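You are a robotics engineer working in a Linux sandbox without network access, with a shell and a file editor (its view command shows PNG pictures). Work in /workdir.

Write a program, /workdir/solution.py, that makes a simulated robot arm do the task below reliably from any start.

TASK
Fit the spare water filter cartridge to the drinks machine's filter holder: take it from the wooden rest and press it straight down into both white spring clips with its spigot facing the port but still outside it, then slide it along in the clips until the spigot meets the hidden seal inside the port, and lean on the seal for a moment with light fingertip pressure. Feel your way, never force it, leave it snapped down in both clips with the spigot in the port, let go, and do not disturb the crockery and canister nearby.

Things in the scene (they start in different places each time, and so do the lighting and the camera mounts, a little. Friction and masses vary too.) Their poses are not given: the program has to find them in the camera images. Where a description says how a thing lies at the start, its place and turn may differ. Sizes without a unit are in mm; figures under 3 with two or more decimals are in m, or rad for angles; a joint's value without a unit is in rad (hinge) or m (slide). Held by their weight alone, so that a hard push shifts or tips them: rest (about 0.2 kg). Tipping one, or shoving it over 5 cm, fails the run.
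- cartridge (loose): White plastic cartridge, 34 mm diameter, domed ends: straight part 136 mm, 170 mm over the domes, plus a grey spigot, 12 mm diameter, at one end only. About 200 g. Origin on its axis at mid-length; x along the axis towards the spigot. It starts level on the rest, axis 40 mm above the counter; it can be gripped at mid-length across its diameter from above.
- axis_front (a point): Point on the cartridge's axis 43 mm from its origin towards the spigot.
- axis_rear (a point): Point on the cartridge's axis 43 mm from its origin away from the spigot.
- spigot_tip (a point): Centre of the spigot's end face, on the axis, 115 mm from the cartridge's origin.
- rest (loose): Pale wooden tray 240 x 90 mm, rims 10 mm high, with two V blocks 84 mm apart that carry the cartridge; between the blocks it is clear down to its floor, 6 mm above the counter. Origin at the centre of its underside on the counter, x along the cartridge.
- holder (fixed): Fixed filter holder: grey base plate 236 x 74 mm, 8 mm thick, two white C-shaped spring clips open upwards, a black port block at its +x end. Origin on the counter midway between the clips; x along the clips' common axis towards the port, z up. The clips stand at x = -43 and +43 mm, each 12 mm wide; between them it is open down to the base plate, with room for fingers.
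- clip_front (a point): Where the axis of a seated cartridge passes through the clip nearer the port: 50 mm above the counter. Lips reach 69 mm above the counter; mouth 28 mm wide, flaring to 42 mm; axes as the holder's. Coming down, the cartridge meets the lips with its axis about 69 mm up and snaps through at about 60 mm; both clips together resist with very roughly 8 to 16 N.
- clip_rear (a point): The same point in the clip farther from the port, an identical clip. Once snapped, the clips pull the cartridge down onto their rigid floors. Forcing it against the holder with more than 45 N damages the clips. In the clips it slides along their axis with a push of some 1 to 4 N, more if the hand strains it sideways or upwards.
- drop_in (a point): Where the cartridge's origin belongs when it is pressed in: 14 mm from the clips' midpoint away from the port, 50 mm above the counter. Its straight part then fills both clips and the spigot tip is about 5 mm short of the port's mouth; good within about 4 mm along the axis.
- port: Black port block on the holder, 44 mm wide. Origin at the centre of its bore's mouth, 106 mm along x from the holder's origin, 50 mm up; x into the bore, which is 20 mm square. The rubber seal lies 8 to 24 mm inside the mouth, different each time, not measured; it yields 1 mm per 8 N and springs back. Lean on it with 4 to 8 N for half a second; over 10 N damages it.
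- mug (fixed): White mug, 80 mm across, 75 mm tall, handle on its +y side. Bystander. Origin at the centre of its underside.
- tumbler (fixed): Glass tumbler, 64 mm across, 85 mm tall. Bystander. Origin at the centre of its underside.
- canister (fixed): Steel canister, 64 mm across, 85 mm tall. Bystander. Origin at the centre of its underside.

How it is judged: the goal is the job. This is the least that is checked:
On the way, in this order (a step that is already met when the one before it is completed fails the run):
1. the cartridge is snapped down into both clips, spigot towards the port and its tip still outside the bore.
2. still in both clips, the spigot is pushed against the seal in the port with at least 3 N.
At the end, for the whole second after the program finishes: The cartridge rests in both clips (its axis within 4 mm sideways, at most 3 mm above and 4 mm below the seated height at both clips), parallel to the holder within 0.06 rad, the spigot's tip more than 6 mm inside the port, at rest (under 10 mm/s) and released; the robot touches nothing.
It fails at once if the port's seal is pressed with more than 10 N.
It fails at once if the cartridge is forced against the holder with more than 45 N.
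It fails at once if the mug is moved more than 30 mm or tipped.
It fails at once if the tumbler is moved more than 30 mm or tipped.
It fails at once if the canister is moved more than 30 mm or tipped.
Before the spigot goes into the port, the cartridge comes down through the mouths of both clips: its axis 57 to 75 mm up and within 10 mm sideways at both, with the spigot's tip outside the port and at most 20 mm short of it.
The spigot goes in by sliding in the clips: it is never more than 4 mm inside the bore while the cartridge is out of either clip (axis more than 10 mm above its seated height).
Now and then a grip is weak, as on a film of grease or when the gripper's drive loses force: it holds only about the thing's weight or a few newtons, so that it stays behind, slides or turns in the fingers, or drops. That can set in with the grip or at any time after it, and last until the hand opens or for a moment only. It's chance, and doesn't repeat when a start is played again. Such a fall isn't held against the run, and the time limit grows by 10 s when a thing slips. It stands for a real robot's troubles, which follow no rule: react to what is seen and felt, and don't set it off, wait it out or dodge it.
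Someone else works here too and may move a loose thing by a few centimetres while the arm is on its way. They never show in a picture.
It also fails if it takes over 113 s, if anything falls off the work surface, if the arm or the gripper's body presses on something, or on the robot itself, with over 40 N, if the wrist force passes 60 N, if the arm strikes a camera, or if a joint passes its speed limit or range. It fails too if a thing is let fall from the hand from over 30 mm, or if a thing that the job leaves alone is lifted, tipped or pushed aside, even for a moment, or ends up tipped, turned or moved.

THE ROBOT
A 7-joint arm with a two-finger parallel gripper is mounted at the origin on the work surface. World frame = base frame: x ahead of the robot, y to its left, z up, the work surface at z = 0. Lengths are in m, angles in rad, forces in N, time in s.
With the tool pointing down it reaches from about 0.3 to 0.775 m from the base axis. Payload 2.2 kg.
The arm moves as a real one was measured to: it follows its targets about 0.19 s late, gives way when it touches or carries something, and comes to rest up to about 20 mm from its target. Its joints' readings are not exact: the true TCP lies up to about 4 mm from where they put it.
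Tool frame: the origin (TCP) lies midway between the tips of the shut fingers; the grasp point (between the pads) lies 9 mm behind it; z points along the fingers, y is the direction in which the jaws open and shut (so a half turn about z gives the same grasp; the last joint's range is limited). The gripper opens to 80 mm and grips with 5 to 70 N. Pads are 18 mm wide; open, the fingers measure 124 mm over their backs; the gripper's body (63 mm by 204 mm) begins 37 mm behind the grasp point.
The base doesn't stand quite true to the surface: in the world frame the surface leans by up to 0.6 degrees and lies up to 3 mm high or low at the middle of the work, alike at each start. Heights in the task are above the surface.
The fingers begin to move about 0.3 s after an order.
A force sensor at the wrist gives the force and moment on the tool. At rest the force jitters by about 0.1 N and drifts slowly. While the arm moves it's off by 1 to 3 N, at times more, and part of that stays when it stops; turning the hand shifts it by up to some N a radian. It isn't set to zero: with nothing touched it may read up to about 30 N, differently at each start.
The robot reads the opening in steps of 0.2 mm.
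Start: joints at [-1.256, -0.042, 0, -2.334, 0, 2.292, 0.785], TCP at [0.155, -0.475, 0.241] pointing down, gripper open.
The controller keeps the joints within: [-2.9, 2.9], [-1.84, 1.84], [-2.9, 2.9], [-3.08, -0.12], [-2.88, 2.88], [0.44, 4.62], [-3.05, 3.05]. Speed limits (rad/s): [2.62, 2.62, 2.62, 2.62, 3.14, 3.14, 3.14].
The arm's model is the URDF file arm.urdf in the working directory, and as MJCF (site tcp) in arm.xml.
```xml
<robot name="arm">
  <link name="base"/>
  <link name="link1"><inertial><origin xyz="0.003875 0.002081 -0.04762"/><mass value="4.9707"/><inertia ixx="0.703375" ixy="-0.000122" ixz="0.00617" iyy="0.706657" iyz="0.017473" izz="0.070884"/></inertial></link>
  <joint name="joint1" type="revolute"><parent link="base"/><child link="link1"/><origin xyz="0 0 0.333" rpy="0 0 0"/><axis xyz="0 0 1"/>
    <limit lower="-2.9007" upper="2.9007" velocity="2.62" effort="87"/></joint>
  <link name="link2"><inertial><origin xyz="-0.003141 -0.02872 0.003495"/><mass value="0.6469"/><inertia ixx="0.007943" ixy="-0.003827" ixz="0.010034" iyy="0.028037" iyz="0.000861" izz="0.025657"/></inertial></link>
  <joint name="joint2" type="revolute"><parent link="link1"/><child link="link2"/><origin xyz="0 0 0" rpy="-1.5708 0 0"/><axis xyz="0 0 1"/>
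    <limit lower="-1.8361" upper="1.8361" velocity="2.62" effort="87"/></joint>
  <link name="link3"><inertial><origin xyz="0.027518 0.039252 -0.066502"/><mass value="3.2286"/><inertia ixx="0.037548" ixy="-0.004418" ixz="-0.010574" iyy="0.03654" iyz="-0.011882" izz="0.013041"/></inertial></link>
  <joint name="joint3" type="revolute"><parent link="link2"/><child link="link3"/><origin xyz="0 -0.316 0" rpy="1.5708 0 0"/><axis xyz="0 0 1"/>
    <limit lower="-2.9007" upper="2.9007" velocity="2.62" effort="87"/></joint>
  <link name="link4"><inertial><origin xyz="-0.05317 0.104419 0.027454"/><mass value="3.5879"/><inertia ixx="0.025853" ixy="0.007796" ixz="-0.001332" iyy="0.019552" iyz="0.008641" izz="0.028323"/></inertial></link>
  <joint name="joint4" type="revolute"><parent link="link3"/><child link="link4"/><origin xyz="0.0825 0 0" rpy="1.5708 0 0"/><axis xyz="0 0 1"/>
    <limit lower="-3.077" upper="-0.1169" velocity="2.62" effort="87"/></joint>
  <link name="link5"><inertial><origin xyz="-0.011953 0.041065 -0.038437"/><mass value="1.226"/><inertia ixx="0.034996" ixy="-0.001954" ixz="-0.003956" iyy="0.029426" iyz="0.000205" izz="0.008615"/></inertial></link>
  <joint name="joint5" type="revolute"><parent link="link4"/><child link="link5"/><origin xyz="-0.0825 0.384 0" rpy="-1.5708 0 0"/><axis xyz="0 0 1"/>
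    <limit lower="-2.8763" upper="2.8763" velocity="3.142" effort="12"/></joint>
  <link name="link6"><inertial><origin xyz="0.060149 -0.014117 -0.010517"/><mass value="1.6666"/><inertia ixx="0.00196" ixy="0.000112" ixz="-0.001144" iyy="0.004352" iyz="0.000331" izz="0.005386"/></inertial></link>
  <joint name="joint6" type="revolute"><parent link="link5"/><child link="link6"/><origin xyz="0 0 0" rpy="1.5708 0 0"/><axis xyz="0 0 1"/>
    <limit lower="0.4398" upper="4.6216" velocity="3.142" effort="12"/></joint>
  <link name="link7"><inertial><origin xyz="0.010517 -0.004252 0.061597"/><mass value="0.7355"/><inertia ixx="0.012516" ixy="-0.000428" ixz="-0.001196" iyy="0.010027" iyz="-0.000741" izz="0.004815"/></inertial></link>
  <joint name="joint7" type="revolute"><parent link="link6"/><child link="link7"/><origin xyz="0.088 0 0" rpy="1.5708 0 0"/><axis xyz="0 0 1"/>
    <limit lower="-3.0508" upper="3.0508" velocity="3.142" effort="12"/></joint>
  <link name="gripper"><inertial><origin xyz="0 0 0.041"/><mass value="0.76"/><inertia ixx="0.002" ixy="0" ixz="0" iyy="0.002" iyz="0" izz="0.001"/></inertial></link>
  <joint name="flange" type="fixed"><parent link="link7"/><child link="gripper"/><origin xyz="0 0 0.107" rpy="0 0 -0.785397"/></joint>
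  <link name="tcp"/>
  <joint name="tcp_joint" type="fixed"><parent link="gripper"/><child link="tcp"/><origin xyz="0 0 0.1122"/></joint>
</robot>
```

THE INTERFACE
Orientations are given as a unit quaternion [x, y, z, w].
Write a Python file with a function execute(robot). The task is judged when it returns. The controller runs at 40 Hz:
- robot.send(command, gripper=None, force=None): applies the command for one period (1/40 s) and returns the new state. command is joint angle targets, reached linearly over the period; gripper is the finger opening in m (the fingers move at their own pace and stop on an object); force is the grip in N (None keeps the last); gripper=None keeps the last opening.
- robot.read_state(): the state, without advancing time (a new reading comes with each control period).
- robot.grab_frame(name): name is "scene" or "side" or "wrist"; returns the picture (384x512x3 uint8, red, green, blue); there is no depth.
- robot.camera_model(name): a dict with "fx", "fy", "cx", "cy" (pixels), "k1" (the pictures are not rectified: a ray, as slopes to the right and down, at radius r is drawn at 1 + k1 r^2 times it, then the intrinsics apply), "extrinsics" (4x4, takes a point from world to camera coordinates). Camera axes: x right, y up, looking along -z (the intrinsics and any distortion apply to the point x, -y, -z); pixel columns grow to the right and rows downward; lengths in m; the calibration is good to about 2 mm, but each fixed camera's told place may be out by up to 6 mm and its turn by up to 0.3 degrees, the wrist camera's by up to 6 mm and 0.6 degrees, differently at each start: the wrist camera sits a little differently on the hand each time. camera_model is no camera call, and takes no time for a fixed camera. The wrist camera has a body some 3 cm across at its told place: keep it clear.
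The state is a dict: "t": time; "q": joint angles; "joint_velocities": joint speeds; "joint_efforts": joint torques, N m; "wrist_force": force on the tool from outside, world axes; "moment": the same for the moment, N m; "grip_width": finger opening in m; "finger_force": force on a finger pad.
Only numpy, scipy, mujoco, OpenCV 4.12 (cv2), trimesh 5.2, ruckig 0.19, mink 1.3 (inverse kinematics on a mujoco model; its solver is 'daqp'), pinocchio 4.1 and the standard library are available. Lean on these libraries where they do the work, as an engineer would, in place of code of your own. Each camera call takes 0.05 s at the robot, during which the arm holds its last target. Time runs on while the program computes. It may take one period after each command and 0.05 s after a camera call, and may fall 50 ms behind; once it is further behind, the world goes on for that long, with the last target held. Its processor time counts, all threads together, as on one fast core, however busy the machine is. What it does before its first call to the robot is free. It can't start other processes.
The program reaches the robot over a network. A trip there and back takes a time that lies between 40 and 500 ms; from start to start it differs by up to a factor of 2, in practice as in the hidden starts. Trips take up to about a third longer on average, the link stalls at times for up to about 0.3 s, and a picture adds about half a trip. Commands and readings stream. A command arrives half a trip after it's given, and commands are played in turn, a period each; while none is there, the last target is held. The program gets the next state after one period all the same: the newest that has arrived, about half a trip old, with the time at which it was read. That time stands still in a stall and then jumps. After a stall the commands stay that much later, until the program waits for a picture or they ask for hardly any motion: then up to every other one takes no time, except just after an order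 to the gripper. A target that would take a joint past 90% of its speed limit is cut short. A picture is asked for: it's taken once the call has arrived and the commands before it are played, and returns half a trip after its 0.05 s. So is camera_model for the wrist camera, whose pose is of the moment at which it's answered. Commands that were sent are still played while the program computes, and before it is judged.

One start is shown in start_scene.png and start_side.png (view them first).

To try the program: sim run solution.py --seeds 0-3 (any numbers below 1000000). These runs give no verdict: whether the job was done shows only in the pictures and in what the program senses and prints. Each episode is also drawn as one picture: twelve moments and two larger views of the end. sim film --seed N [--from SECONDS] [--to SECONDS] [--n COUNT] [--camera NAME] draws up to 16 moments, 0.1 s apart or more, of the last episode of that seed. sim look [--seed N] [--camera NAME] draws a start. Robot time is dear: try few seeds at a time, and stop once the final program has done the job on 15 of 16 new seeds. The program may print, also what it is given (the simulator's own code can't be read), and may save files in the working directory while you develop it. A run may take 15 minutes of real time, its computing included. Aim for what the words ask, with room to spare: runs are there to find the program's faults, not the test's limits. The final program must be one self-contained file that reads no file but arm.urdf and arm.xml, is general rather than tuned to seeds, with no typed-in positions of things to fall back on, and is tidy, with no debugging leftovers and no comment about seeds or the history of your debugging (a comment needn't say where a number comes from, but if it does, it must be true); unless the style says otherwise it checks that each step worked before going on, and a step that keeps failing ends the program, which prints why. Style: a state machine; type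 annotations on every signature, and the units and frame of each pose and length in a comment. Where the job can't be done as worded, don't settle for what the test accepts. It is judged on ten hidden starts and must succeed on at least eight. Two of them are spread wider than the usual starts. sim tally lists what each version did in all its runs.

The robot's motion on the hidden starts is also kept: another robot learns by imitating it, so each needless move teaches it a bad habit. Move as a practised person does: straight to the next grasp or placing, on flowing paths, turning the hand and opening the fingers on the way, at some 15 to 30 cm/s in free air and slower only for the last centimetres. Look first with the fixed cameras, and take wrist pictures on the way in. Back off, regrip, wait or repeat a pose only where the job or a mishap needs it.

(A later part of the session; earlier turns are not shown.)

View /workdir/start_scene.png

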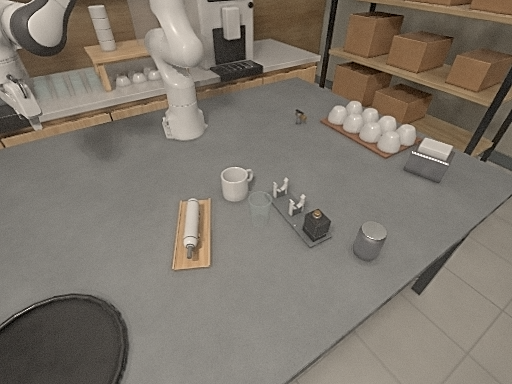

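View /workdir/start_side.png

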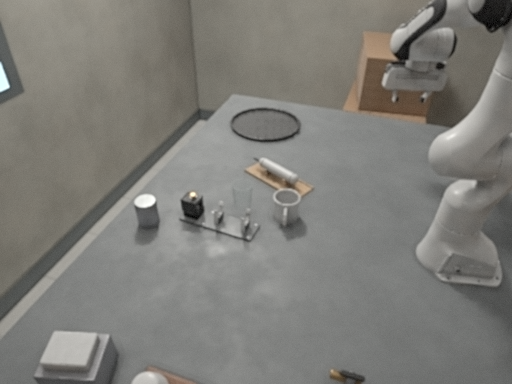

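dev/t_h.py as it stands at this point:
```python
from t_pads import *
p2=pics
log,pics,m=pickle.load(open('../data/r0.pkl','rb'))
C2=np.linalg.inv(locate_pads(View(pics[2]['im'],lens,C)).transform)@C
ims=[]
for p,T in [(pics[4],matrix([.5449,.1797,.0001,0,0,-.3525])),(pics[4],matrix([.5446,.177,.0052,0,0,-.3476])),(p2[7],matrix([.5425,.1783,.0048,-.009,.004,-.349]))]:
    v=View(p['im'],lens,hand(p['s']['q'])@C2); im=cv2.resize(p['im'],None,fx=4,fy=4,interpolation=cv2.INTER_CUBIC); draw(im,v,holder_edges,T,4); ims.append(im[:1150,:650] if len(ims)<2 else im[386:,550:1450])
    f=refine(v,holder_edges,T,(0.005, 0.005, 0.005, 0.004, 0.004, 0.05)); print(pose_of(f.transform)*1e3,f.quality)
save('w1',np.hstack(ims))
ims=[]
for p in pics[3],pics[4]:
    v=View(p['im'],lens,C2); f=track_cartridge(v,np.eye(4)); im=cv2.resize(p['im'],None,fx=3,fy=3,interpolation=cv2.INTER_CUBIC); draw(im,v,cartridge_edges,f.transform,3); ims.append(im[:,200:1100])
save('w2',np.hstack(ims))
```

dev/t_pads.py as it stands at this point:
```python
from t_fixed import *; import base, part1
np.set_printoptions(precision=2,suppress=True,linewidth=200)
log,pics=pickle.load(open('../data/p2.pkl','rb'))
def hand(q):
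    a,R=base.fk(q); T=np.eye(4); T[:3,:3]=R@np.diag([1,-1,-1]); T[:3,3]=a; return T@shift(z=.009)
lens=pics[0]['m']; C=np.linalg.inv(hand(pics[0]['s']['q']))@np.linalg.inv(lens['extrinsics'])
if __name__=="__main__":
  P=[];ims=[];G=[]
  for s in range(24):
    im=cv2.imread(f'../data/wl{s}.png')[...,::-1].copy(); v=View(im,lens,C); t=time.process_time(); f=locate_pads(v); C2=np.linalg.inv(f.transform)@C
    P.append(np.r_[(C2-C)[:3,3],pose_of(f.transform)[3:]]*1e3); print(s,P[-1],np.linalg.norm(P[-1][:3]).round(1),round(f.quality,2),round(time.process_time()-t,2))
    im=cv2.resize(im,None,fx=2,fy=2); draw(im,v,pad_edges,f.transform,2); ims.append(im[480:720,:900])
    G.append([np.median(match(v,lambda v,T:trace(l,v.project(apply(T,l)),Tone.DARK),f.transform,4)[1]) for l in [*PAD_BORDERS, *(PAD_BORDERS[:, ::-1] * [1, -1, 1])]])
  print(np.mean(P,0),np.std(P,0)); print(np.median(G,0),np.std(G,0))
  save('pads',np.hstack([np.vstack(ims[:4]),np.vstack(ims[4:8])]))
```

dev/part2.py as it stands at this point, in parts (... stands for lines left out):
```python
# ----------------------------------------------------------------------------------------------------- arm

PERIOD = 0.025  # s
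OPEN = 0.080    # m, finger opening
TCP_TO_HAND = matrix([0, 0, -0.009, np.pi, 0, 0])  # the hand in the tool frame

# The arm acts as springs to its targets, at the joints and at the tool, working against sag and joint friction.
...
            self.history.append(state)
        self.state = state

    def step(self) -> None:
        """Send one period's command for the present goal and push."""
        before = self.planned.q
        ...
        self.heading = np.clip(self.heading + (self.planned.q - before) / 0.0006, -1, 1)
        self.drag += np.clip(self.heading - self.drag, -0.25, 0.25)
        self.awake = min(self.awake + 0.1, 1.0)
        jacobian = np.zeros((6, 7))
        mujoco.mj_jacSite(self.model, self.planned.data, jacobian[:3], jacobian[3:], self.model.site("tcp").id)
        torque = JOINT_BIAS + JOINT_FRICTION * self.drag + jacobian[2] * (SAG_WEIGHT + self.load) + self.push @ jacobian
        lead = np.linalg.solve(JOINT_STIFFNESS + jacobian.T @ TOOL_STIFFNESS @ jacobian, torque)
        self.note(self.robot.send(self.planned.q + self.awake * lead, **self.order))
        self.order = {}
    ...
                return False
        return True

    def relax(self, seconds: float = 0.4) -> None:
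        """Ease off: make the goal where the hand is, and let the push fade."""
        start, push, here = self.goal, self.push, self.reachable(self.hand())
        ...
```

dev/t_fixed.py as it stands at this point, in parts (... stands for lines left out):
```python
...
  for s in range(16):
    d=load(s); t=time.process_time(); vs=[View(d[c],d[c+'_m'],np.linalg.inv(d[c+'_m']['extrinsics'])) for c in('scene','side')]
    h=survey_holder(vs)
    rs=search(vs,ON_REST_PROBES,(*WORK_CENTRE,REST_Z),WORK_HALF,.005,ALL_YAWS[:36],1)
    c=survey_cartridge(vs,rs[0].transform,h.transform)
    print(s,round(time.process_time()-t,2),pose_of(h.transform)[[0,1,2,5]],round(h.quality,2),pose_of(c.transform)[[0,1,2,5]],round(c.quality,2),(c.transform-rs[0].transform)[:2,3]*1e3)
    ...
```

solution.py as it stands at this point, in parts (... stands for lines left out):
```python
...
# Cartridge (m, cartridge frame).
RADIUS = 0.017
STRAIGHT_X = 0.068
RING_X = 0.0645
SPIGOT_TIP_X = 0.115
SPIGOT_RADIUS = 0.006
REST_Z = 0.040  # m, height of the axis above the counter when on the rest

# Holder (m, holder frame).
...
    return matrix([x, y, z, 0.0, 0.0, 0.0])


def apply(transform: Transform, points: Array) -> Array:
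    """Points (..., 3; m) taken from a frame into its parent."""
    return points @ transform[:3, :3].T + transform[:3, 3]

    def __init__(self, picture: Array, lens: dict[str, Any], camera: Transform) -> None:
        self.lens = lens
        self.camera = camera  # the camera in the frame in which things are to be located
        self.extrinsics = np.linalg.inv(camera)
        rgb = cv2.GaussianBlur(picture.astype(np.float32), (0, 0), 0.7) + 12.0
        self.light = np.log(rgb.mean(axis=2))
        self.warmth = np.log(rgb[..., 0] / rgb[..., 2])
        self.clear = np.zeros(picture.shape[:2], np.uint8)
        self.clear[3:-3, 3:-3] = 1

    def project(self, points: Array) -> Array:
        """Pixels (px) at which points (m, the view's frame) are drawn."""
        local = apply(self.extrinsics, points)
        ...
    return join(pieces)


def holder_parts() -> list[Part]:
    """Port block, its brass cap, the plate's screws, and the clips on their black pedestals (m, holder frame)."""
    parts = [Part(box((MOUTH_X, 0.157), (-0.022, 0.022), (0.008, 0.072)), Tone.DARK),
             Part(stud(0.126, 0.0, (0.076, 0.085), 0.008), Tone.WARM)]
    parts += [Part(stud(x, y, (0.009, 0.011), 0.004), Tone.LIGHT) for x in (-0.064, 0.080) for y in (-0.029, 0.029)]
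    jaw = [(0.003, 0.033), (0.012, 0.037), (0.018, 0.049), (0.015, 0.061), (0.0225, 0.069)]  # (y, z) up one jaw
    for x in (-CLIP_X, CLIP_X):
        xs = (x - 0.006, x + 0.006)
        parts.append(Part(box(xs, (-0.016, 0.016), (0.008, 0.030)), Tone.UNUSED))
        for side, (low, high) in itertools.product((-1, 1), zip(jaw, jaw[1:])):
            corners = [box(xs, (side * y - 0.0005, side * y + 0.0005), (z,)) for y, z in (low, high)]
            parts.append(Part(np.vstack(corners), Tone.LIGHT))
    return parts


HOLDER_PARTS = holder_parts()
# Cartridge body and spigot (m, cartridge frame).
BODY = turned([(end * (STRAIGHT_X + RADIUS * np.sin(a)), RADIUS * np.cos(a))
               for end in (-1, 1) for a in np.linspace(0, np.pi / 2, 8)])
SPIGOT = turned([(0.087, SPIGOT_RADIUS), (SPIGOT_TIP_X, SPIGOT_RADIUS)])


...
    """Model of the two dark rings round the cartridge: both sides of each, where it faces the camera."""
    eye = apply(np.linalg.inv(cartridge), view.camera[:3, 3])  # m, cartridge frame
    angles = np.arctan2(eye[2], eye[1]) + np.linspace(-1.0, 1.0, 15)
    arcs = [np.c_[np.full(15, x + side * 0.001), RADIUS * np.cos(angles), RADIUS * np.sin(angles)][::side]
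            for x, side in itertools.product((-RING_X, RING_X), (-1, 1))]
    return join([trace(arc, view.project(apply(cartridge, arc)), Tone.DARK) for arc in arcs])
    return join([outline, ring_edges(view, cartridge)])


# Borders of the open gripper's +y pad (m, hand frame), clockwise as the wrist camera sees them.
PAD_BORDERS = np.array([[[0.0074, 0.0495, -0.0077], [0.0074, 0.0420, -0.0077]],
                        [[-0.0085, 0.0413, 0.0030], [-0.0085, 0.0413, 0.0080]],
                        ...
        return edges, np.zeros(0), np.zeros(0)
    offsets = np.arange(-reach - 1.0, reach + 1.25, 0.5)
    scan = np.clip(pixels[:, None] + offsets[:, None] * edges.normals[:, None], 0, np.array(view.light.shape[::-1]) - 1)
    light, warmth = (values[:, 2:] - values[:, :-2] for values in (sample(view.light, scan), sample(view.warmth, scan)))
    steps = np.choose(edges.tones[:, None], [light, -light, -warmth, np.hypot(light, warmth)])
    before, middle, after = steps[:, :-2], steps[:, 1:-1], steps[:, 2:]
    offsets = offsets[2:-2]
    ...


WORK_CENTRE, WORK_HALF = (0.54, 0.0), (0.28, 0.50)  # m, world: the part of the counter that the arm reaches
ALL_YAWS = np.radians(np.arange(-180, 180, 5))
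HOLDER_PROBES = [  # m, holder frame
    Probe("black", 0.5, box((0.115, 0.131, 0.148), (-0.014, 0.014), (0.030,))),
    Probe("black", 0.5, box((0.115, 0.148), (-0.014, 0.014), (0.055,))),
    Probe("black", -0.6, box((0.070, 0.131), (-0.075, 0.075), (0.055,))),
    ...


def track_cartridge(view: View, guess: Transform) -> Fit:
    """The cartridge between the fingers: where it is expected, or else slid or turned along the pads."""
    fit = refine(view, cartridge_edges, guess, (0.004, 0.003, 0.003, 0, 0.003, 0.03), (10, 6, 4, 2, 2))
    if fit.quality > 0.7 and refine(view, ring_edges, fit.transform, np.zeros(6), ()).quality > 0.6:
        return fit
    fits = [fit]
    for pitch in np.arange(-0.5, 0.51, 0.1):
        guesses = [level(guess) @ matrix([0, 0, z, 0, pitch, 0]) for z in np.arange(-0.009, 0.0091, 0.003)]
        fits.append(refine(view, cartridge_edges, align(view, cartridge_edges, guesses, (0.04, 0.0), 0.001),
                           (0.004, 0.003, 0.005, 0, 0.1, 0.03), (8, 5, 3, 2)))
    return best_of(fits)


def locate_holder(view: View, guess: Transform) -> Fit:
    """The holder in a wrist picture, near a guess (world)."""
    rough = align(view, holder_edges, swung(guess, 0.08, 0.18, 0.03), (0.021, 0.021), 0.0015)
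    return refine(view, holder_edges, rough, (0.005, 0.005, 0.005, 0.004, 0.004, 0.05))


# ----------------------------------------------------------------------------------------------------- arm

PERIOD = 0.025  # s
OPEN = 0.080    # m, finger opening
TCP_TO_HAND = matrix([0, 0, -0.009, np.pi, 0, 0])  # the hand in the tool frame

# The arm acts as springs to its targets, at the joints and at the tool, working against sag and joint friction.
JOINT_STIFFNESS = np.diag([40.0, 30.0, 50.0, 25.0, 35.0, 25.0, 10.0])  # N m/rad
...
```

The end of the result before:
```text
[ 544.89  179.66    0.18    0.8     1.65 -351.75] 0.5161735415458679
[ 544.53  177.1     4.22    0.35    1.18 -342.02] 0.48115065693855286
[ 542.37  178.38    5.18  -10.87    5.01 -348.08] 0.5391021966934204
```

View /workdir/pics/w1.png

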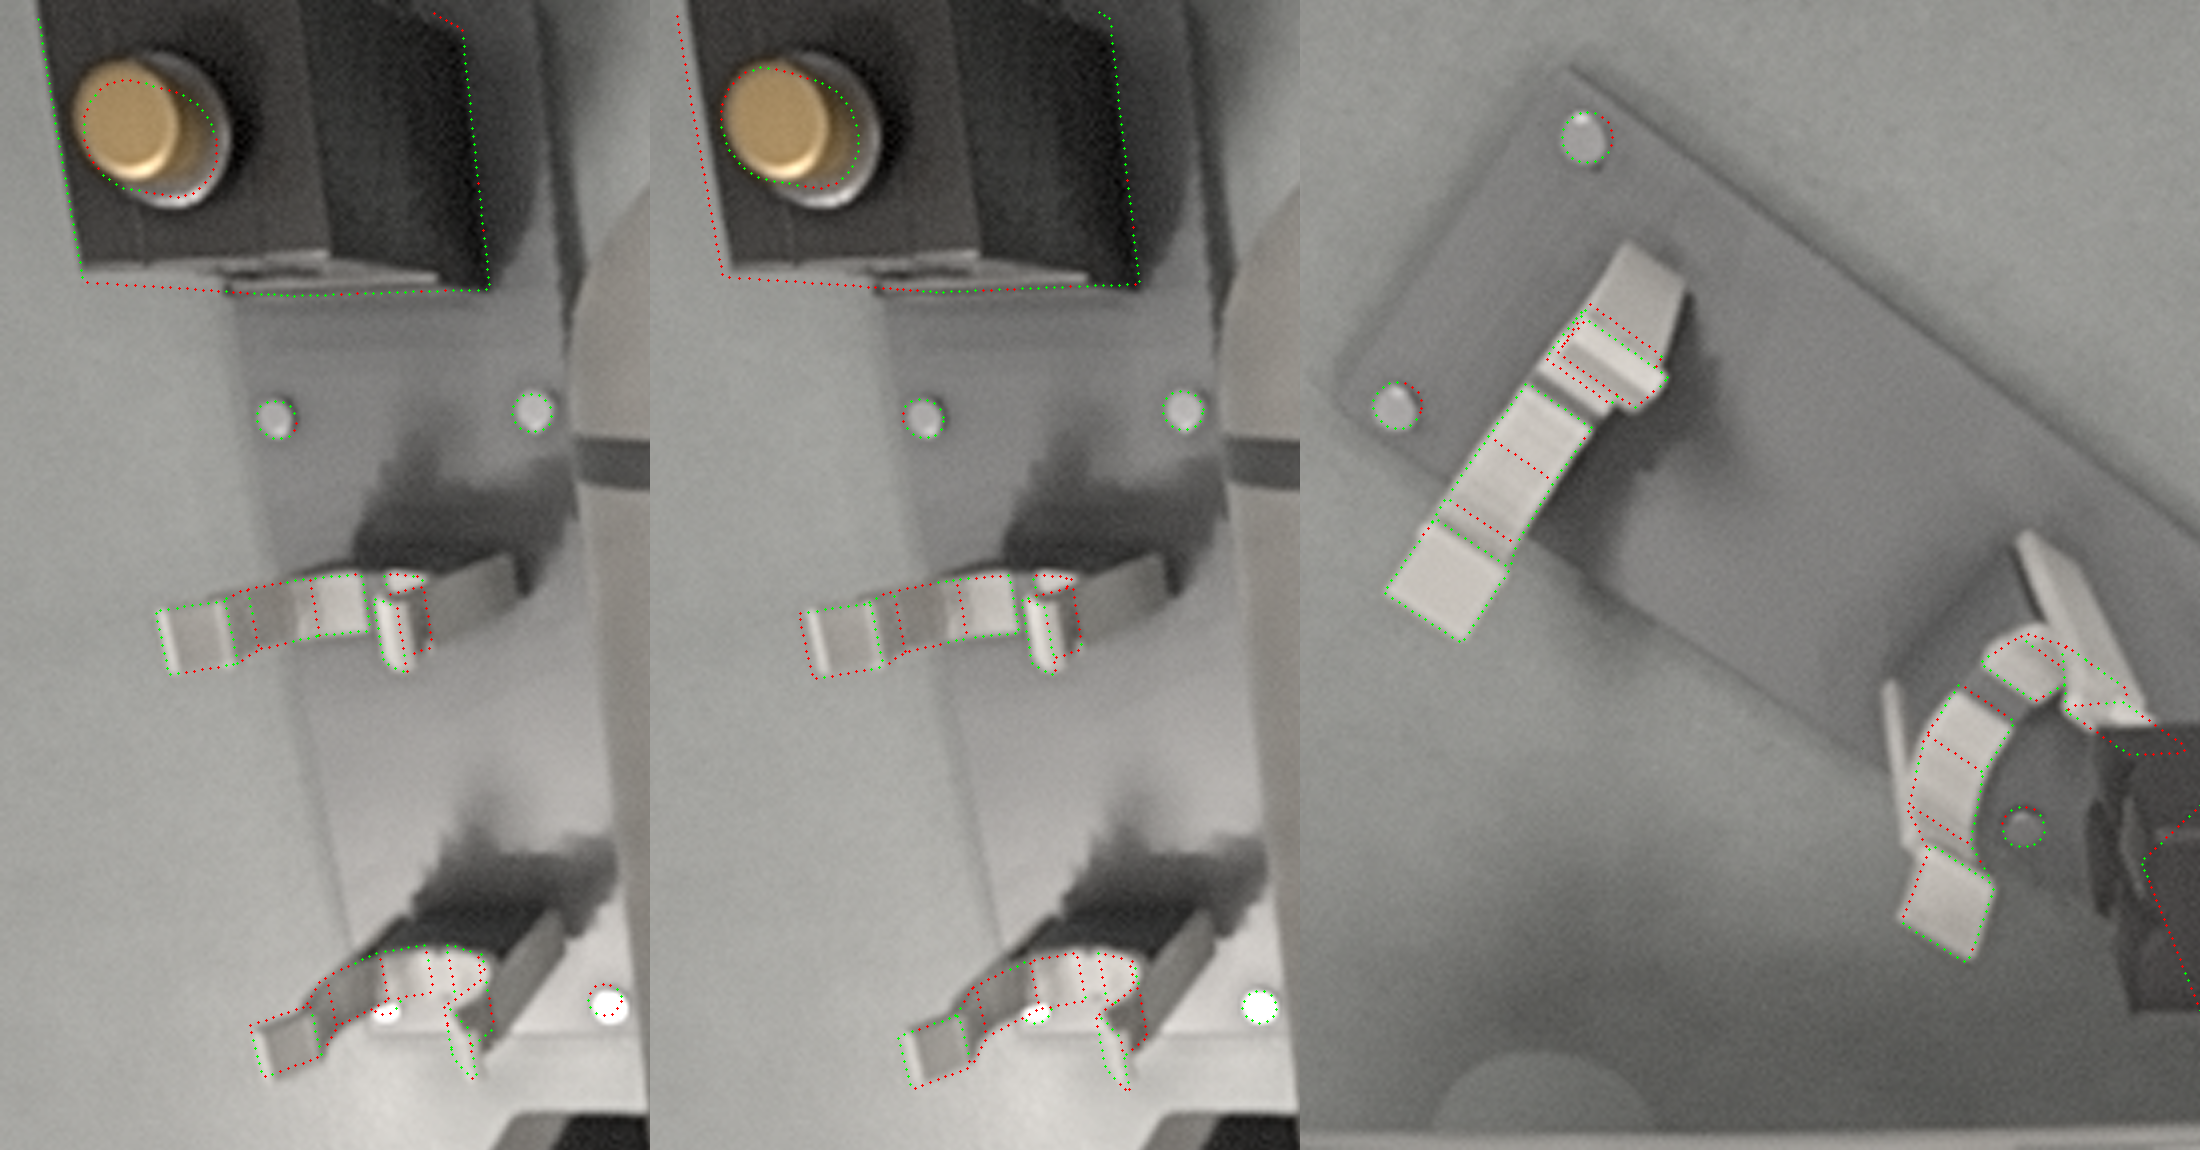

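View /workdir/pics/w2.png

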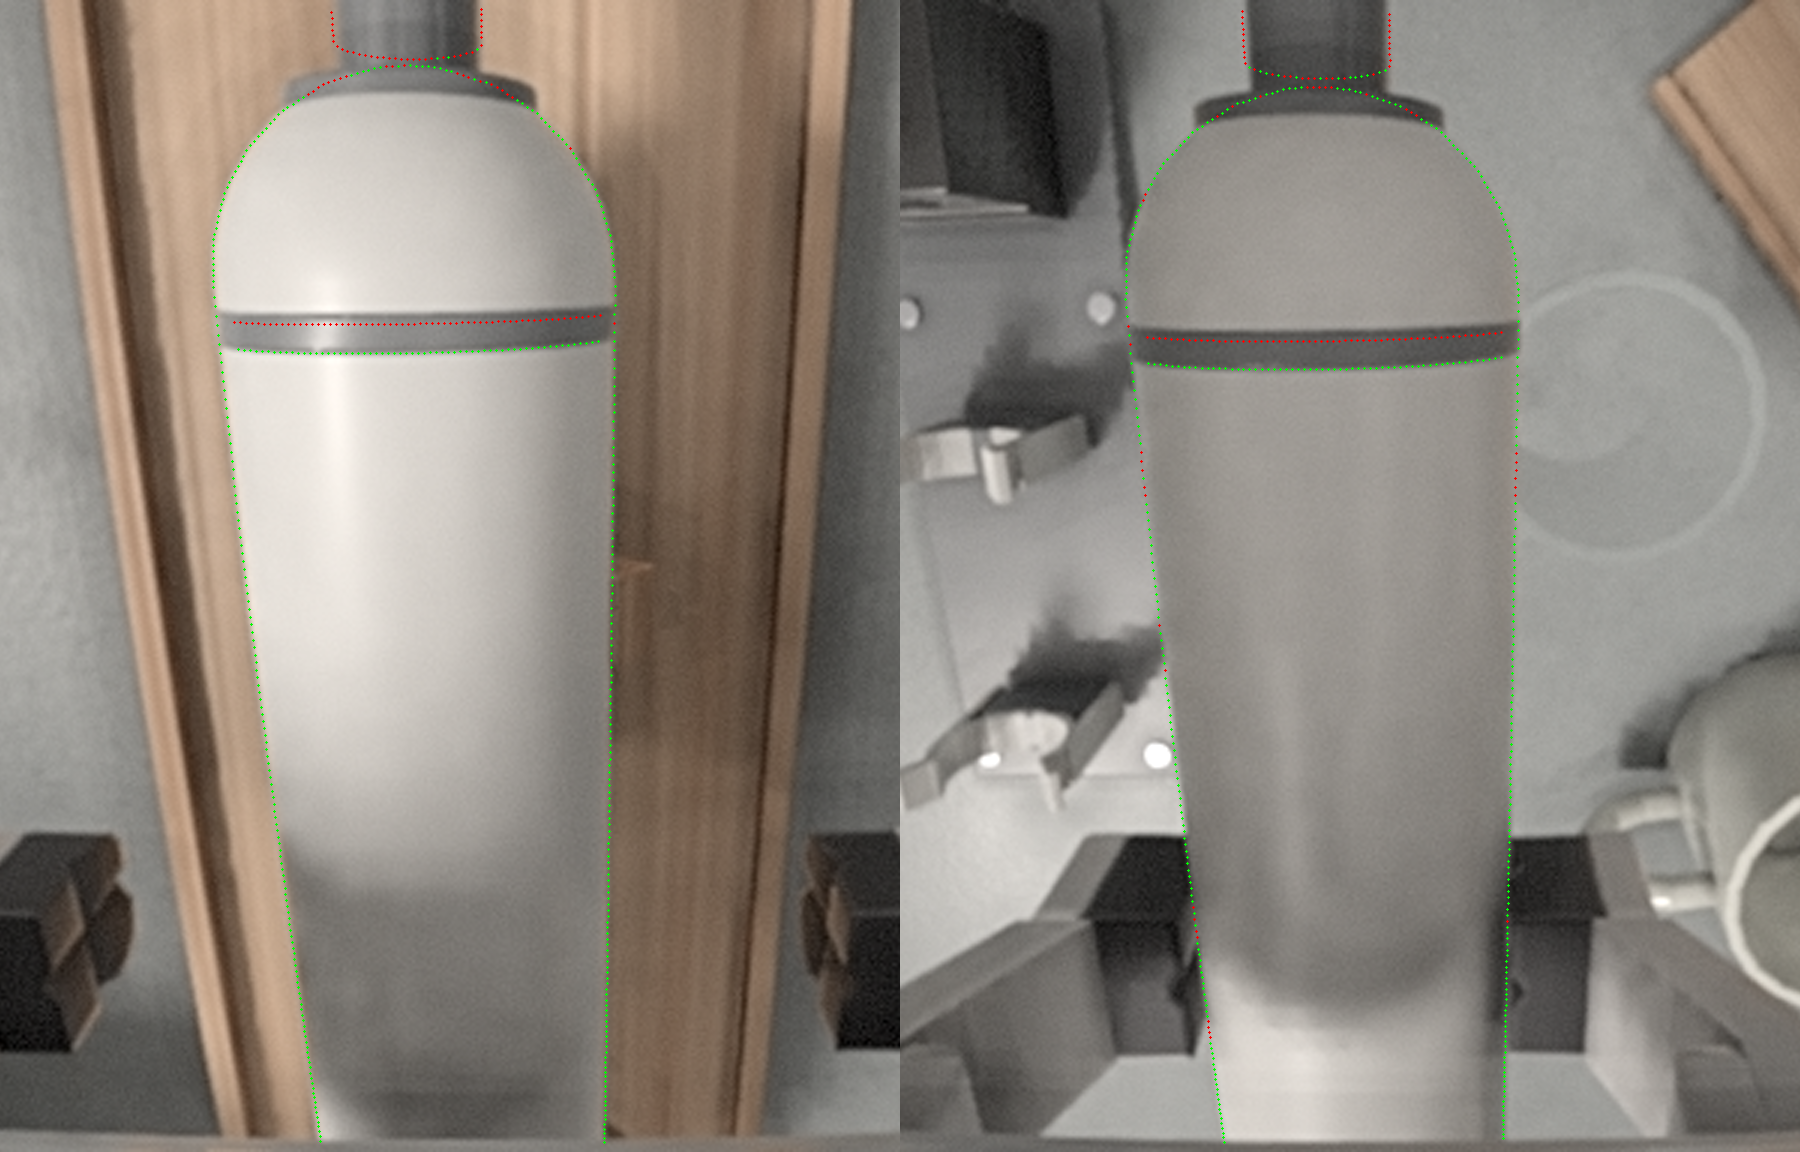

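```bash
cd /workdir/dev; export OMP_NUM_THREADS=1 OPENBLAS_NUM_THREADS=1; python - <<'E'
s=open('part1.py').read()
def rep(a,b):
    global s
    assert a in s,a
    s=s.replace(a,b)
rep("RING_X = 0.0645","RING_X = 0.0649"); rep("side * 0.001)","side * 0.0014)")
rep("SPIGOT_RADIUS = 0.006\n",""); rep("[(0.087, SPIGOT_RADIUS), (SPIGOT_TIP_X, SPIGOT_RADIUS)]","[(0.084, 0.0056), (SPIGOT_TIP_X, 0.0056)]")
rep('''    light, warmth = (values[:, 2:] - values[:, :-2] for values in (sample(view.light, scan), sample(view.warmth, scan)))
''','''    grey = np.exp(sample(view.light, scan))
    grey /= grey.mean(axis=1, keepdims=True)
    light, warmth = (values[:, 2:] - values[:, :-2] for values in (grey, sample(view.warmth, scan)))
''')
a=s.index("def holder_parts"); b=s.index("HOLDER_PARTS = ")
s=s[:a]+'''def holder_parts() -> list[Part]:
    """Port block, its brass cap, the plate's screws, and the clips on their black pedestals (m, holder frame)."""
    parts = [Part(box((MOUTH_X, 0.157), (-0.022, 0.022), zs), Tone.DARK) for zs in ((0.008, 0.071), (0.071, 0.072))]
    parts.append(Part(stud(0.126, 0.0, (0.080, 0.086), 0.008), Tone.WARM))
    parts += [Part(stud(x, y, (0.009, 0.011), 0.004), Tone.LIGHT) for x in (-0.064, 0.080) for y in (-0.029, 0.029)]
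    strips = [((0.003, 0.033), (0.012, 0.037), Tone.LIGHT),   # (y, z) ends of the flat strips that make up a jaw
              ((0.012, 0.037), (0.018, 0.049), Tone.ANY),
              ((0.018, 0.049), (0.015, 0.061), Tone.ANY),
              ((0.015, 0.061), (0.022, 0.069), Tone.LIGHT),
              ((0.020, 0.012), (0.020, 0.049), Tone.UNUSED)]
    for x in (-CLIP_X, CLIP_X):
        xs = (x - 0.006, x + 0.006)
        parts.append(Part(box(xs, (-0.017, 0.017), (0.008, 0.030)), Tone.DARK))
        for side, (low, high, tone) in itertools.product((-1, 1), strips):
            corners = [box(xs, (side * y - 0.0008, side * y + 0.0008), (z,)) for y, z in (low, high)]
            parts.append(Part(np.vstack(corners), tone))
    return parts


'''+s[b:]
rep("np.arange(-0.009, 0.0091, 0.003)","np.arange(-0.012, 0.022, 0.003)")
rep("level(guess) @ matrix([0, 0, z, 0, pitch, 0])","matrix([0, guess[1, 3], z, 0, pitch, 0])")
rep('"""The cartridge between the fingers: where','"""The cartridge in the hand frame: where')
a=s.index("def locate_holder")
s=s[:a]+'''def locate_holder(view: View, guess: Transform) -> Fit:
    """The holder in a wrist picture that shows all of it, near a guess (world)."""
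    rough = align(view, holder_edges, swung(guess, 0.08, 0.18, 0.03), (0.021, 0.021), 0.0015)
    return refine(view, holder_edges, rough, (0.005, 0.005, 0.001, 0, 0, 0.05))


def track_holder(view: View, guess: Transform) -> Fit:
    """The holder, very near a guess (world), from the lips and screws that show beside the cartridge."""
    guesses = [guess @ shift(z=z) for z in np.linspace(-0.004, 0.004, 5)]
    rough = align(view, holder_edges, guesses, (0.0042, 0.0042), 0.0006)
    return refine(view, holder_edges, rough, (0.002, 0.002, 0.001, 0, 0, 0), (4, 3, 2))
'''
open('part1.py','w').write(s)

s=open('part2.py').read()
rep('''        jacobian = np.zeros((6, 7))
        mujoco.mj_jacSite(self.model, self.planned.data, jacobian[:3], jacobian[3:], self.model.site("tcp").id)
''','''        jacobian, stiffness = self.springs()
''')
rep("np.linalg.solve(JOINT_STIFFNESS + jacobian.T @ TOOL_STIFFNESS @ jacobian, torque)","np.linalg.solve(stiffness, torque)")
rep('''    def step(self)''','''    def springs(self) -> tuple[Array, Array]:
        """The tool's Jacobian (world axes) and the arm's stiffness (N m/rad) at the goal."""
        jacobian = np.zeros((6, 7))
        mujoco.mj_jacSite(self.model, self.planned.data, jacobian[:3], jacobian[3:], self.model.site("tcp").id)
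        return jacobian, JOINT_STIFFNESS + jacobian.T @ TOOL_STIFFNESS @ jacobian

    def give(self, direction: Array) -> float:
        """How far the hand gives way (m/N) along a direction (world axes)."""
        jacobian, stiffness = self.springs()
        lever = direction @ jacobian[:3]
        return float(lever @ np.linalg.solve(stiffness, lever))

    def step(self)''')
rep("OPEN = 0.080    # m, finger opening\n","")
open('part2.py','w').write(s)
E
cat > part3.py <<'E'


# ----------------------------------------------------------------------------------------------------- job

WIDE, AJAR = 0.080, 0.056  # m, finger openings: to pick the cartridge up, and to let go of it in the holder
GRIP_FORCE = 60.0          # N
WEIGHT = 2.0               # N, the cartridge
GRASP = shift(0.002, 0.0, 0.003)        # m, hand in cartridge frame: where it is gripped
OVERLOOK = shift(0.012, 0.0, 0.125)     # m, hand in cartridge frame: where it is looked at on the way in
CLEAR_Z, CARRY_Z = 0.115, 0.200         # m, hand in world: above the crockery, and while carrying
HOVER_Z = 0.081                         # m, the cartridge's axis in holder frame: just above the lips
FINGER_ROOM = 0.023                     # m, holder frame: hand x up to which the fingers clear the clips
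PRESS_RATE, PRESS_LIMIT = 10.0, 27.0    # N/s and N, down onto the clips
LEAN_RATE, LEAN_FORCE = 3.0, 6.0        # N/s and N, on the seal
BUMP_FORCE = 8.0                        # N, felt in what should be free air
TIME_LIMIT = 108.0                      # s
MAX_VISITS = 6                          # to any one state


class State(Enum):
    """Steps of the job; the last three are reached only after a mishap."""
    SURVEY = auto()
    APPROACH = auto()
    DESCEND = auto()
    GRIP = auto()
    CARRY = auto()
    LINE_UP = auto()
    PRESS = auto()
    SLIDE = auto()
    LEAN = auto()
    LEAVE = auto()
    DONE = auto()
    SET_DOWN = auto()
    REGRIP = auto()
    FIND = auto()


class Job:
    """The state machine: each step acts, checks the outcome and names the next state."""

    def __init__(self, robot: Any) -> None:
        self.arm = Arm(robot)
        self.lenses = {name: robot.camera_model(name) for name in ("scene", "side", "wrist")}
        self.mount = np.linalg.inv(self.lenses["wrist"]["extrinsics"] @ self.arm.hand())  # wrist camera in hand
        self.calibrated = False
        self.holder = np.eye(4)     # in world
        self.cartridge = np.eye(4)  # in world, as last seen
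        self.held = np.eye(4)       # cartridge in hand, as last seen
        self.gripped = np.eye(4)    # cartridge in hand, when the fingers shut
        self.zero = np.zeros(3)     # N, world axes: the wrist's reading with nothing touched
        self.friction = 3.5         # N, push that slides the cartridge; assumed high until it is felt
        self.state = State.SURVEY

    def run(self) -> None:
        """Step through the states until the job is done; raises Abort if it cannot be."""
        visits: Counter[State] = Counter()
        while self.state is not State.DONE:
            visits[self.state] += 1
            if visits[self.state] > MAX_VISITS:
                raise Abort(f"{self.state.name} has been tried {MAX_VISITS} times")
            if self.arm.state["t"] > TIME_LIMIT and self.state is not State.LEAVE:
                raise Abort(f"out of time before {self.state.name}")
            self.state = getattr(self, self.state.name.lower())()

    def say(self, message: str, following: State) -> State:
        """Report how a step ended, and pass on the state that follows."""
        print(f"{self.arm.state['t']:5.1f} s  {self.state.name}: {message}")
        return following

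    # Sensing.

    def fixed_views(self) -> list[View]:
        """Fresh pictures from both fixed cameras, in the world frame."""
        return [View(self.arm.picture(name), self.lenses[name], np.linalg.inv(self.lenses[name]["extrinsics"]))
                for name in ("scene", "side")]

    def wrist_view(self, settle: float = 0.3) -> View:
        """A fresh wrist picture, in the world frame, after settle (s) for the arm to catch up with its goal."""
        self.arm.hold(settle)
        view = View(self.arm.picture("wrist"), self.lenses["wrist"], self.mount)
        if not self.calibrated and self.arm.state["grip_width"] > WIDE - 0.001:
            pads = locate_pads(view)
            self.calibrated = pads.quality > 0.55
            if self.calibrated:
                self.mount = np.linalg.inv(pads.transform) @ self.mount
                view.place(self.mount)
        view.hide(box((0.0, 0.025), (-0.04, 0.04), (0.037, 0.050)))
        for side in (-1, 1):
            view.hide((FINGER + [0, self.arm.state["grip_width"] / 2, 0]) * [1, side, 1])
        view.place(self.arm.hand() @ self.mount)
        return view

    def see_held(self, view: View) -> bool:
        """Update where the cartridge lies between the fingers and mask it in the view; False if it is not there."""
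        hand = self.arm.hand()
        view.place(self.mount)
        fit = track_cartridge(view, self.held)
        view.place(hand @ self.mount)
        if fit.quality < 0.5:
            return False
        self.held, self.cartridge = fit.transform, hand @ fit.transform
        for points in (BODY, SPIGOT):
            view.hide(apply(self.cartridge, points))
        return True

    def see_in_holder(self, settle: float = 0.0) -> bool:
        """Update the cartridge and the holder from one close picture; False if the cartridge is not in the hand."""
        view = self.wrist_view(settle)
        if not self.see_held(view):
            return False
        fit = track_holder(view, self.holder)
        if fit.quality > 0.35:
            self.holder = fit.transform
        return True

    def placing(self) -> Pose:
        """The held cartridge in the holder frame."""
        return pose_of(np.linalg.inv(self.holder) @ self.arm.hand() @ self.held)

    def axis_points(self) -> Array:
        """The cartridge's axis at the rear clip, the front clip and the spigot's tip (m, holder frame), as last seen."""
        return apply(np.linalg.inv(self.holder) @ self.cartridge, box((-CLIP_X, CLIP_X, SPIGOT_TIP_X), (0,), (0,)))

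    def clips_snapped(self) -> int:
        """How many clips the cartridge was last seen down in."""
        points = self.axis_points()[:2]
        return int((np.abs(points - box((-CLIP_X, CLIP_X), (0,), (SEAT_Z,))) < [0.03, 0.006, 0.007]).all(axis=1).sum())

    def depth(self) -> float:
        """How far (m) the spigot's tip was last seen inside the port."""
        return float(self.axis_points()[2, 0] - MOUTH_X)

    def felt(self, seconds: float = 0.06) -> Array:
        """Force on the cartridge from the holder (N, holder axes)."""
        return (self.arm.force(seconds) - self.zero) @ self.holder[:3, :3]

    def bumped(self) -> bool:
        """Whether the hand has met something on a move through free air."""
        return bool(np.linalg.norm(self.arm.force(0.1) - self.zero) > BUMP_FORCE)

    def emptied(self) -> bool:
        """Whether the fingers have shut past the cartridge's diameter."""
        return self.arm.state["grip_width"] < 2 * RADIUS - 0.006

    def slipped(self) -> bool:
        """Whether the grip has gone slack, or the cartridge was seen to have slid or turned in it."""
        x, _, z, _, pitch, _ = np.abs(pose_of(self.held) - pose_of(self.gripped))
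        return bool(x > 0.0025 or z > 0.004 or pitch > 0.07 or self.arm.state["finger_force"] < GRIP_FORCE / 2)

    # Shared moves.

    def over_clips(self, height: float) -> Pose:
        """Hand pose (world) that has the held cartridge level over the drop-in point, its axis at a height (m)."""
        return self.arm.reachable(self.holder @ shift(DROP_IN_X, 0.0, height) @ np.linalg.inv(self.held))

    def rise(self) -> list[Pose]:
        """The corner (hand in world), if one is needed, that takes the hand straight up clear of the crockery."""
        goal = self.arm.goal
        return [np.r_[goal[:2], CLEAR_Z + 0.05, goal[3:]]] * 2 if goal[2] < CLEAR_Z else []

    def let_go(self) -> None:
        """Take the strain off the cartridge and open the fingers a little."""
        self.arm.load = 0.0
        self.arm.relax(0.3)
        self.arm.order = {"gripper": AJAR}
        if not self.arm.hold(3.0, lambda: self.arm.state["grip_width"] > 2 * RADIUS + 0.003):
            raise Abort("the fingers do not open")

    def yield_sideways(self) -> None:
        """Give way a little to any force across the clips' axis."""
        strain = self.holder[:3, :3] @ (self.felt() * [0, 1, 1])
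        self.arm.push = self.arm.push + np.r_[np.clip(strain, -4, 4), 0, 0, 0] * 0.7 * PERIOD

    # States.

    def survey(self) -> State:
        """Find the holder and the cartridge with the fixed cameras."""
        views = self.fixed_views()
        holder = survey_holder(views)
        rest = search(views, ON_REST_PROBES, (*WORK_CENTRE, REST_Z), WORK_HALF, 0.005, AXIS_YAWS, 1)[0]
        cartridge = survey_cartridge(views, rest.transform, holder.transform)
        if holder.quality < 0.35 or cartridge.quality < 0.45:
            return self.say("the holder or the cartridge is not to be seen", State.SURVEY)
        self.holder, self.cartridge = holder.transform, cartridge.transform
        return self.say("found the holder and the cartridge", State.APPROACH)

    def approach(self) -> State:
        """Bring the open hand over the cartridge and locate it with the wrist camera."""
        target = self.arm.reachable(level(self.cartridge) @ OVERLOOK)
        middle = (self.arm.goal + target) / 2
        middle[:2] *= max(1.0, min(0.47, np.hypot(*target[:2])) / np.hypot(*middle[:2]))  # swing round the base
        middle[2] = max(middle[2], target[2])
        self.arm.order = {"gripper": WIDE}
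        self.arm.move([*self.rise(), middle, target])
        view = self.wrist_view()
        fit = locate_cartridge(view, self.cartridge, 0.08)
        if fit.quality < 0.6:
            return self.say("the cartridge is not under the hand", State.FIND)
        self.cartridge = fit.transform
        if spigot_evidence(view, fit.transform @ HALF_TURN) > spigot_evidence(view, fit.transform) + 0.3:
            self.cartridge = fit.transform @ HALF_TURN
            return self.say("the spigot is at the other end", State.APPROACH)
        return self.say("the cartridge is under the hand", State.DESCEND)

    def descend(self) -> State:
        """Lower the open fingers round the cartridge."""
        grasp = self.arm.reachable(level(self.cartridge) @ GRASP)
        self.zero = self.arm.force()
        if not self.arm.move([raised(grasp, 0.07), raised(grasp, 0.03), grasp], 0.18, self.bumped):
            return self.say("the hand met something", State.APPROACH)
        return State.GRIP

    def grip(self) -> State:
        """See that the cartridge lies between the pads, and shut the fingers on it."""
        view = self.wrist_view(0.2)
        self.held = np.linalg.inv(self.arm.hand()) @ self.cartridge
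        if not self.see_held(view) or (np.abs(pose_of(self.held @ GRASP)[:3]) > [0.006, 0.005, 0.006]).any():
            return self.say("the cartridge is not between the pads", State.APPROACH)
        self.zero = self.arm.force()
        self.arm.order = {"gripper": 0.0, "force": GRIP_FORCE}
        self.arm.hold(3.0, lambda: self.arm.state["grip_width"] < 2 * RADIUS + 0.002)
        self.arm.hold(0.6, lambda: self.arm.state["finger_force"] > 0.7 * GRIP_FORCE)
        self.held = self.gripped = matrix(pose_of(self.held) * [1, 0, 1, 0, 1, 0])  # the jaws centre it
        if self.emptied() or self.slipped():
            return self.say("no firm grip", State.REGRIP)
        if self.clips_snapped():
            return self.say("gripped in the holder", State.SLIDE if self.clips_snapped() == 2 else State.PRESS)
        on_lips = (np.abs(self.placing() - [DROP_IN_X, 0, LIP_Z, 0, 0, 0]) < [0.02, 0.01, 0.01, 1, 0.3, 0.3]).all()
        return self.say("gripped", State.LINE_UP if on_lips else State.CARRY)

    def carry(self) -> State:
        """Lift the cartridge over the crockery, and locate the holder from just short of it, past the cartridge."""
        from_left = self.placing()[1] > -0.025
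        target = self.arm.reachable(self.holder @ shift(0.025, 0.075 if from_left else -0.125, CARRY_Z))
        lift = [np.r_[self.arm.goal[:2], z, self.arm.goal[3:]] for z in (CLEAR_Z, CARRY_Z)]
        self.arm.load = WEIGHT
        if not self.arm.move([*lift, target], until=self.emptied):
            return self.say("the cartridge slipped out of the fingers", State.FIND)
        for _ in range(3):
            view = self.wrist_view()
            if self.emptied() or not self.see_held(view):
                continue
            fit = locate_holder(view, self.holder)
            if fit.quality > 0.4:
                self.holder = fit.transform
                return self.say("the holder is in view", State.LINE_UP)
            self.holder = survey_holder([view]).transform
        if self.emptied():
            return self.say("the cartridge slipped out of the fingers", State.FIND)
        raise Abort("the wrist camera cannot make out the holder beside the cartridge")

    def line_up(self) -> State:
        """Bring the cartridge to just above the clips' lips, and look at both once more."""
        way_in = [self.over_clips(z) for z in (0.16, CLEAR_Z) if self.arm.goal[2] > z]
        self.arm.load = WEIGHT
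        self.arm.move([*way_in, self.over_clips(HOVER_Z)], 0.2, self.emptied)
        if self.emptied() or not self.see_in_holder(0.3):
            return self.say("the cartridge is not seen in the fingers", State.FIND if self.emptied() else State.SET_DOWN)
        self.arm.hold(0.1)
        self.zero = self.arm.force(0.3)
        if self.slipped():
            return self.say("the cartridge has moved in the fingers", State.SET_DOWN)
        return self.say("over the clips", State.PRESS)

    def meet_lips(self) -> None:
        """Lower the cartridge to the lips, taking out what error is left."""
        error = self.over_clips(LIP_Z + 0.002) - self.arm.reachable(self.arm.hand())
        target = self.arm.goal + error
        self.arm.move([raised(target, -0.6 * error[2]), target], 0.03)

    def press(self) -> State:
        """Press straight down, ever harder, until the cartridge drops through the lips and meets the floors."""
        arm = self.arm
        resumed = self.clips_snapped() > 0
        if not resumed:
            self.meet_lips()
        give, wanted = arm.give(np.eye(3)[2]), arm.goal[2]  # m/N; m, world height the hand would sink to if free
        floor, peak = SEAT_Z + (0.0015 if resumed else 0.004), 0.0  # m, holder frame: below it the snap is over; N
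        while True:
            wanted -= PRESS_RATE * give * PERIOD
            arm.goal[2] += 0.15 * min(arm.hand()[2, 3] - arm.goal[2], 0.0)
            arm.push = np.array([0, 0, (wanted - arm.goal[2]) / give, 0, 0, 0])
            arm.step()
            height, force = self.placing()[2], self.felt()[2]
            if peak < 4.0 <= force:
                floor = max(floor, min(height - 0.011, SEAT_Z + 0.009))
            peak = max(peak, force)
            if height < floor and force > 3.0:
                break
            if max(force, -arm.push[2] - 10.0) > PRESS_LIMIT or height < SEAT_Z - 0.005 or self.emptied():
                break
        arm.relax()
        if not self.see_in_holder() or self.slipped():
            return self.say("the cartridge has moved in the fingers", State.REGRIP)
        if self.clips_snapped() < 2:
            return self.say(f"not in both clips at {peak:.0f} N", State.PRESS if self.clips_snapped() else State.LINE_UP)
        return self.say(f"snapped in at {peak:.0f} N, tip {-self.depth() * 1e3:.1f} mm short of the port", State.SLIDE)

    def slide(self) -> State:
        """Slide the cartridge towards the port until the push rises above the clips' friction."""
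        arm, axis = self.arm, self.holder[:3, 0]
        stride = LEAN_RATE * arm.give(axis) * PERIOD  # m: on meeting the seal the force grows at LEAN_RATE
        start = self.placing()[0]  # m, holder frame, like end
        end = min(MOUTH_X + SEAL_DEPTHS[1] + 0.004 - SPIGOT_TIP_X, FINGER_ROOM + self.held[0, 3])
        trail = []  # (m, N): place and push
        for _ in range(int((end - start + 0.015) / stride)):
            arm.goal[:3] += axis * stride
            self.yield_sideways()
            arm.step()
            place, push = self.placing()[0], -self.felt(0.1)[0]
            trail.append((place, push))
            behind = [force for x, force in trail if max(start + 0.001, place - 0.005) < x < place - 0.001]
            if len(behind) > 5:
                self.friction = min(float(np.median(behind)), 4.0)
            if push > self.friction + 1.5:
                return self.say(f"slid with {self.friction:.1f} N, then met something", State.LEAN)
            if place > end:
                break
        arm.relax()
        self.see_in_holder()
        return self.say("no seal felt, so the fingers have slid", State.REGRIP)

    def lean(self) -> State:
        """Top the push up to fingertip pressure, hold it, and see that it is the seal that resists."""
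        arm, axis = self.arm, self.holder[:3, 0]
        # At rest the clips may bear all of their sliding friction or none of it: aim between the two.
        wanted = LEAN_FORCE + self.friction - 0.35 * max(self.friction, 1.0)  # N
        start = self.placing()[0]  # m, holder frame

        def amiss() -> bool:
            return self.placing()[0] > start + 0.003 or -self.felt()[0] > wanted + 1.2

        for _ in range(5):
            if arm.hold(0.7, amiss):
                break
            shortfall = wanted + self.felt(0.1)[0]  # N
            if shortfall < 1.0:
                arm.hold(0.3)
                seen, push = self.see_in_holder(), -self.felt()[0]
                if seen and self.depth() > SEAL_DEPTHS[0] - 0.002 and push > wanted - 1.5:
                    return self.say(f"pushed with {push:.1f} N, tip {self.depth() * 1e3:.1f} mm in", State.LEAVE)
                break
            if not arm.bear(axis * min(0.9 * shortfall, 3.0), LEAN_RATE, amiss):
                break
        arm.relax()
        firm = self.see_in_holder() and not self.slipped()
        if firm and self.placing()[0] > start + 0.002:
            return self.say("that was not the seal yet", State.SLIDE)
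        return self.say("no steady push on the seal", State.REGRIP)

    def leave(self) -> State:
        """Let go, lift the hand clear, and see that the cartridge has stayed fitted."""
        self.let_go()
        self.arm.move([raised(self.arm.goal, 0.10)])
        view = self.wrist_view()
        fit = refine(view, cartridge_edges, level(self.cartridge), (0.005, 0.005, 0.003, 0, 0.005, 0.03))
        self.cartridge = (fit if fit.quality > 0.6 else locate_cartridge(view, self.cartridge, 0.04)).transform
        view.hide(apply(self.cartridge, BODY))
        self.holder = track_holder(view, self.holder).transform
        if self.clips_snapped() < 2 or self.depth() < 0.006:
            return self.say("the cartridge has not stayed in place", State.APPROACH)
        return self.say(f"fitted: in both clips, tip {self.depth() * 1e3:.1f} mm in", State.DONE)

    def set_down(self) -> State:
        """Rest the cartridge on the clips' lips, so that it can be gripped afresh."""
        self.meet_lips()
        self.arm.move([raised(self.arm.goal, -0.005)], 0.01, lambda: self.felt()[2] > WEIGHT)
        self.cartridge = self.arm.hand() @ self.held
        return self.say("the cartridge rests on the lips", State.REGRIP)

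    def regrip(self) -> State:
        """Open the fingers round the supported cartridge and centre them on it again."""
        self.let_go()
        self.arm.move([self.arm.reachable(level(self.cartridge) @ GRASP)], 0.08)
        return State.GRIP

    def find(self) -> State:
        """Look for a cartridge that has fallen or been moved."""
        self.arm.load = 0.0
        self.arm.order = {"gripper": WIDE}
        self.arm.move([np.r_[self.arm.goal[:2], CARRY_Z, 0, 0, self.arm.goal[5]]])
        view = self.wrist_view(1.0)
        self.fixed_views()
        self.wrist_view(1.0)
        raise Abort("lost")


def execute(robot: Any) -> None:
    """Fit the cartridge, or print why it could not be done."""
    cv2.setNumThreads(1)
    job = Job(robot)
    try:
        job.run()
    except Abort as reason:
        job.arm.relax()
        print(f"Stopped: {reason}")
E
python - <<'E'
def rep(a,b):
    global s
    assert a in s,a
    s=s.replace(a,b)
s=open('part1.py').read()
rep('''        self.camera = camera  # the camera in the frame in which things are to be located
        self.extrinsics = np.linalg.inv(camera)
''','''        self.place(camera)
''')
rep('''    def project(self''','''    def place(self, camera: Transform) -> None:
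        """Set the camera's pose in the frame in which things are to be located: the view's frame."""
        self.camera, self.extrinsics = camera, np.linalg.inv(camera)

    def project(self''')
rep("ALL_YAWS[:36]","AXIS_YAWS")
rep("ALL_YAWS = np.radians(np.arange(-180, 180, 5))\n","ALL_YAWS = np.radians(np.arange(-180, 180, 5))\nAXIS_YAWS = ALL_YAWS[:36]  # enough for probes that look the same after a half turn\n")
rep('''def apply(''','''def raised(pose: Pose, height: float) -> Pose:
    """A pose moved up by a height (m)."""
    return pose + [0, 0, height, 0, 0, 0]


def apply(''')
rep('''# Borders of''','''# Corners of the +y finger (m, hand frame, y from the pad's face).
FINGER = np.vstack([box((-0.009, 0.009), (0.0, 0.015), (-0.009, 0.009)), box((-0.011, 0.011), (0.008, 0.026), (0.037,))])
# Borders of''')
open('part1.py','w').write(s)
s=open('part2.py').read()
rep('''    def relax(''','''    def bear(self, extra: Array, rate: float, until: Callable[[], bool]) -> bool:
        """Add a force (N, world axes) to the push at a rate (N/s); False if a condition stopped it."""
        count = 1 + int(np.linalg.norm(extra) / rate / PERIOD)
        for _ in range(count):
            self.push = self.push + np.r_[extra, 0, 0, 0] / count
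            self.step()
            if until():
                return False
        return True

    def relax(''')
open('part2.py','w').write(s)
s=open('rec.py').read()
s+='''
def _wrap(n):
    f=globals()[n]
    def g(*a):
        r=f(*a); A=_ARM[0]; print('      .',n,np.round(pose_of(r.transform)*1e3,1).tolist(),round(r.quality,2),*(('err',np.round((pose_of(A.hand())-A.goal)*1e3,1).tolist()) if 'cartridge' in n and 'survey' not in n else ())); return r
    globals()[n]=g
for _n in ('survey_holder','survey_cartridge','locate_pads','locate_cartridge','track_cartridge','locate_holder','track_holder'): _wrap(_n)
'''
open('rec.py','w').write(s)
E
python t_h.py; python t_pads.py | tail -2;  python t_fixed.py
```

```text
[ 545.07  175.9     6.12    0.66   -0.57 -359.62] 0.5871593952178955
[ 544.99  175.59    6.57    0.34   -0.66 -359.88] 0.5843885540962219
[ 542.19  177.99    4.65  -11.5     5.32 -345.16] 0.5263537168502808
[ 1.5  -2.28 -1.06 -0.31 -0.01 -0.65] [2.43 2.15 2.44 1.04 0.03 3.58]
[0.26 1.56 0.09 0.03 2.3  0.01 1.05 0.1  0.11 0.98] [0.58 0.79 0.44 0.1  0.84 0.23 0.47 0.38 0.11 0.45]
0 0.22 [ 0.535  0.187  0.    -0.336] 0.74 [ 0.514 -0.114  0.04   0.349] 0.94 [8.807 0.602]
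1 0.25 [ 0.477 -0.169  0.     0.314] 0.68 [0.489 0.33  0.04  0.129] 0.93 [-10.56    4.835]
2 0.26 [ 0.602  0.167  0.    -0.283] 0.72 [ 0.497 -0.273  0.04  -0.984] 0.94 [ 1.998 -2.728]
3 0.23 [ 0.459 -0.153  0.     0.039] 0.59 [ 0.437  0.232  0.04  -0.348] 0.86 [-8.307 -2.57 ]
4 0.23 [ 0.544  0.303  0.    -0.276] 0.81 [ 0.545 -0.266  0.04  -0.507] 0.79 [-0.165  4.229]
5 0.24 [ 0.488 -0.244  0.    -0.137] 0.71 [ 0.594  0.123  0.04  -0.806] 0.94 [ 14.387 -16.949]
6 0.24 [ 0.517  0.256  0.    -0.083] 0.76 [ 0.587 -0.166  0.04  -0.326] 0.93 [-3.386 -0.533]
7 0.23 [ 0.511 -0.083  0.    -0.191] 0.72 [ 0.524  0.1    0.04  -0.04 ] 0.85 [-1.417 -5.001]
8 0.28 [0.477 0.181 0.    0.2  ] 0.71 [ 0.54  -0.295  0.04  -0.455] 0.91 [-0.059 -4.893]
9 0.25 [ 0.56  -0.135  0.     0.189] 0.68 [0.521 0.087 0.04  0.05 ] 0.91 [ 0.879 -2.539]
10 0.19 [ 0.546  0.278  0.    -0.245] 0.72 [ 0.55  -0.162  0.04   0.177] 0.97 [ 4.937 -1.869]
11 0.18 [ 0.54   0.107  0.    -0.332] 0.65 [ 0.512 -0.28   0.04  -0.314] 0.85 [7.062 0.496]
12 0.19 [ 0.489 -0.187  0.    -0.213] 0.69 [ 0.506  0.285  0.04  -0.188] 0.96 [ 1.385 -0.27 ]
13 0.2 [ 0.509 -0.273  0.    -0.157] 0.68 [ 0.62   0.099  0.04  -0.582] 0.95 [10.042 -5.625]
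14 0.19 [ 0.548 -0.127  0.     0.26 ] 0.57 [0.479 0.301 0.04  0.681] 0.82 [-10.992  16.174]
15 0.19 [ 0.556  0.133  0.    -0.321] 0.72 [ 0.529 -0.142  0.04  -0.306] 0.88 [ 4.123 -1.708]
```

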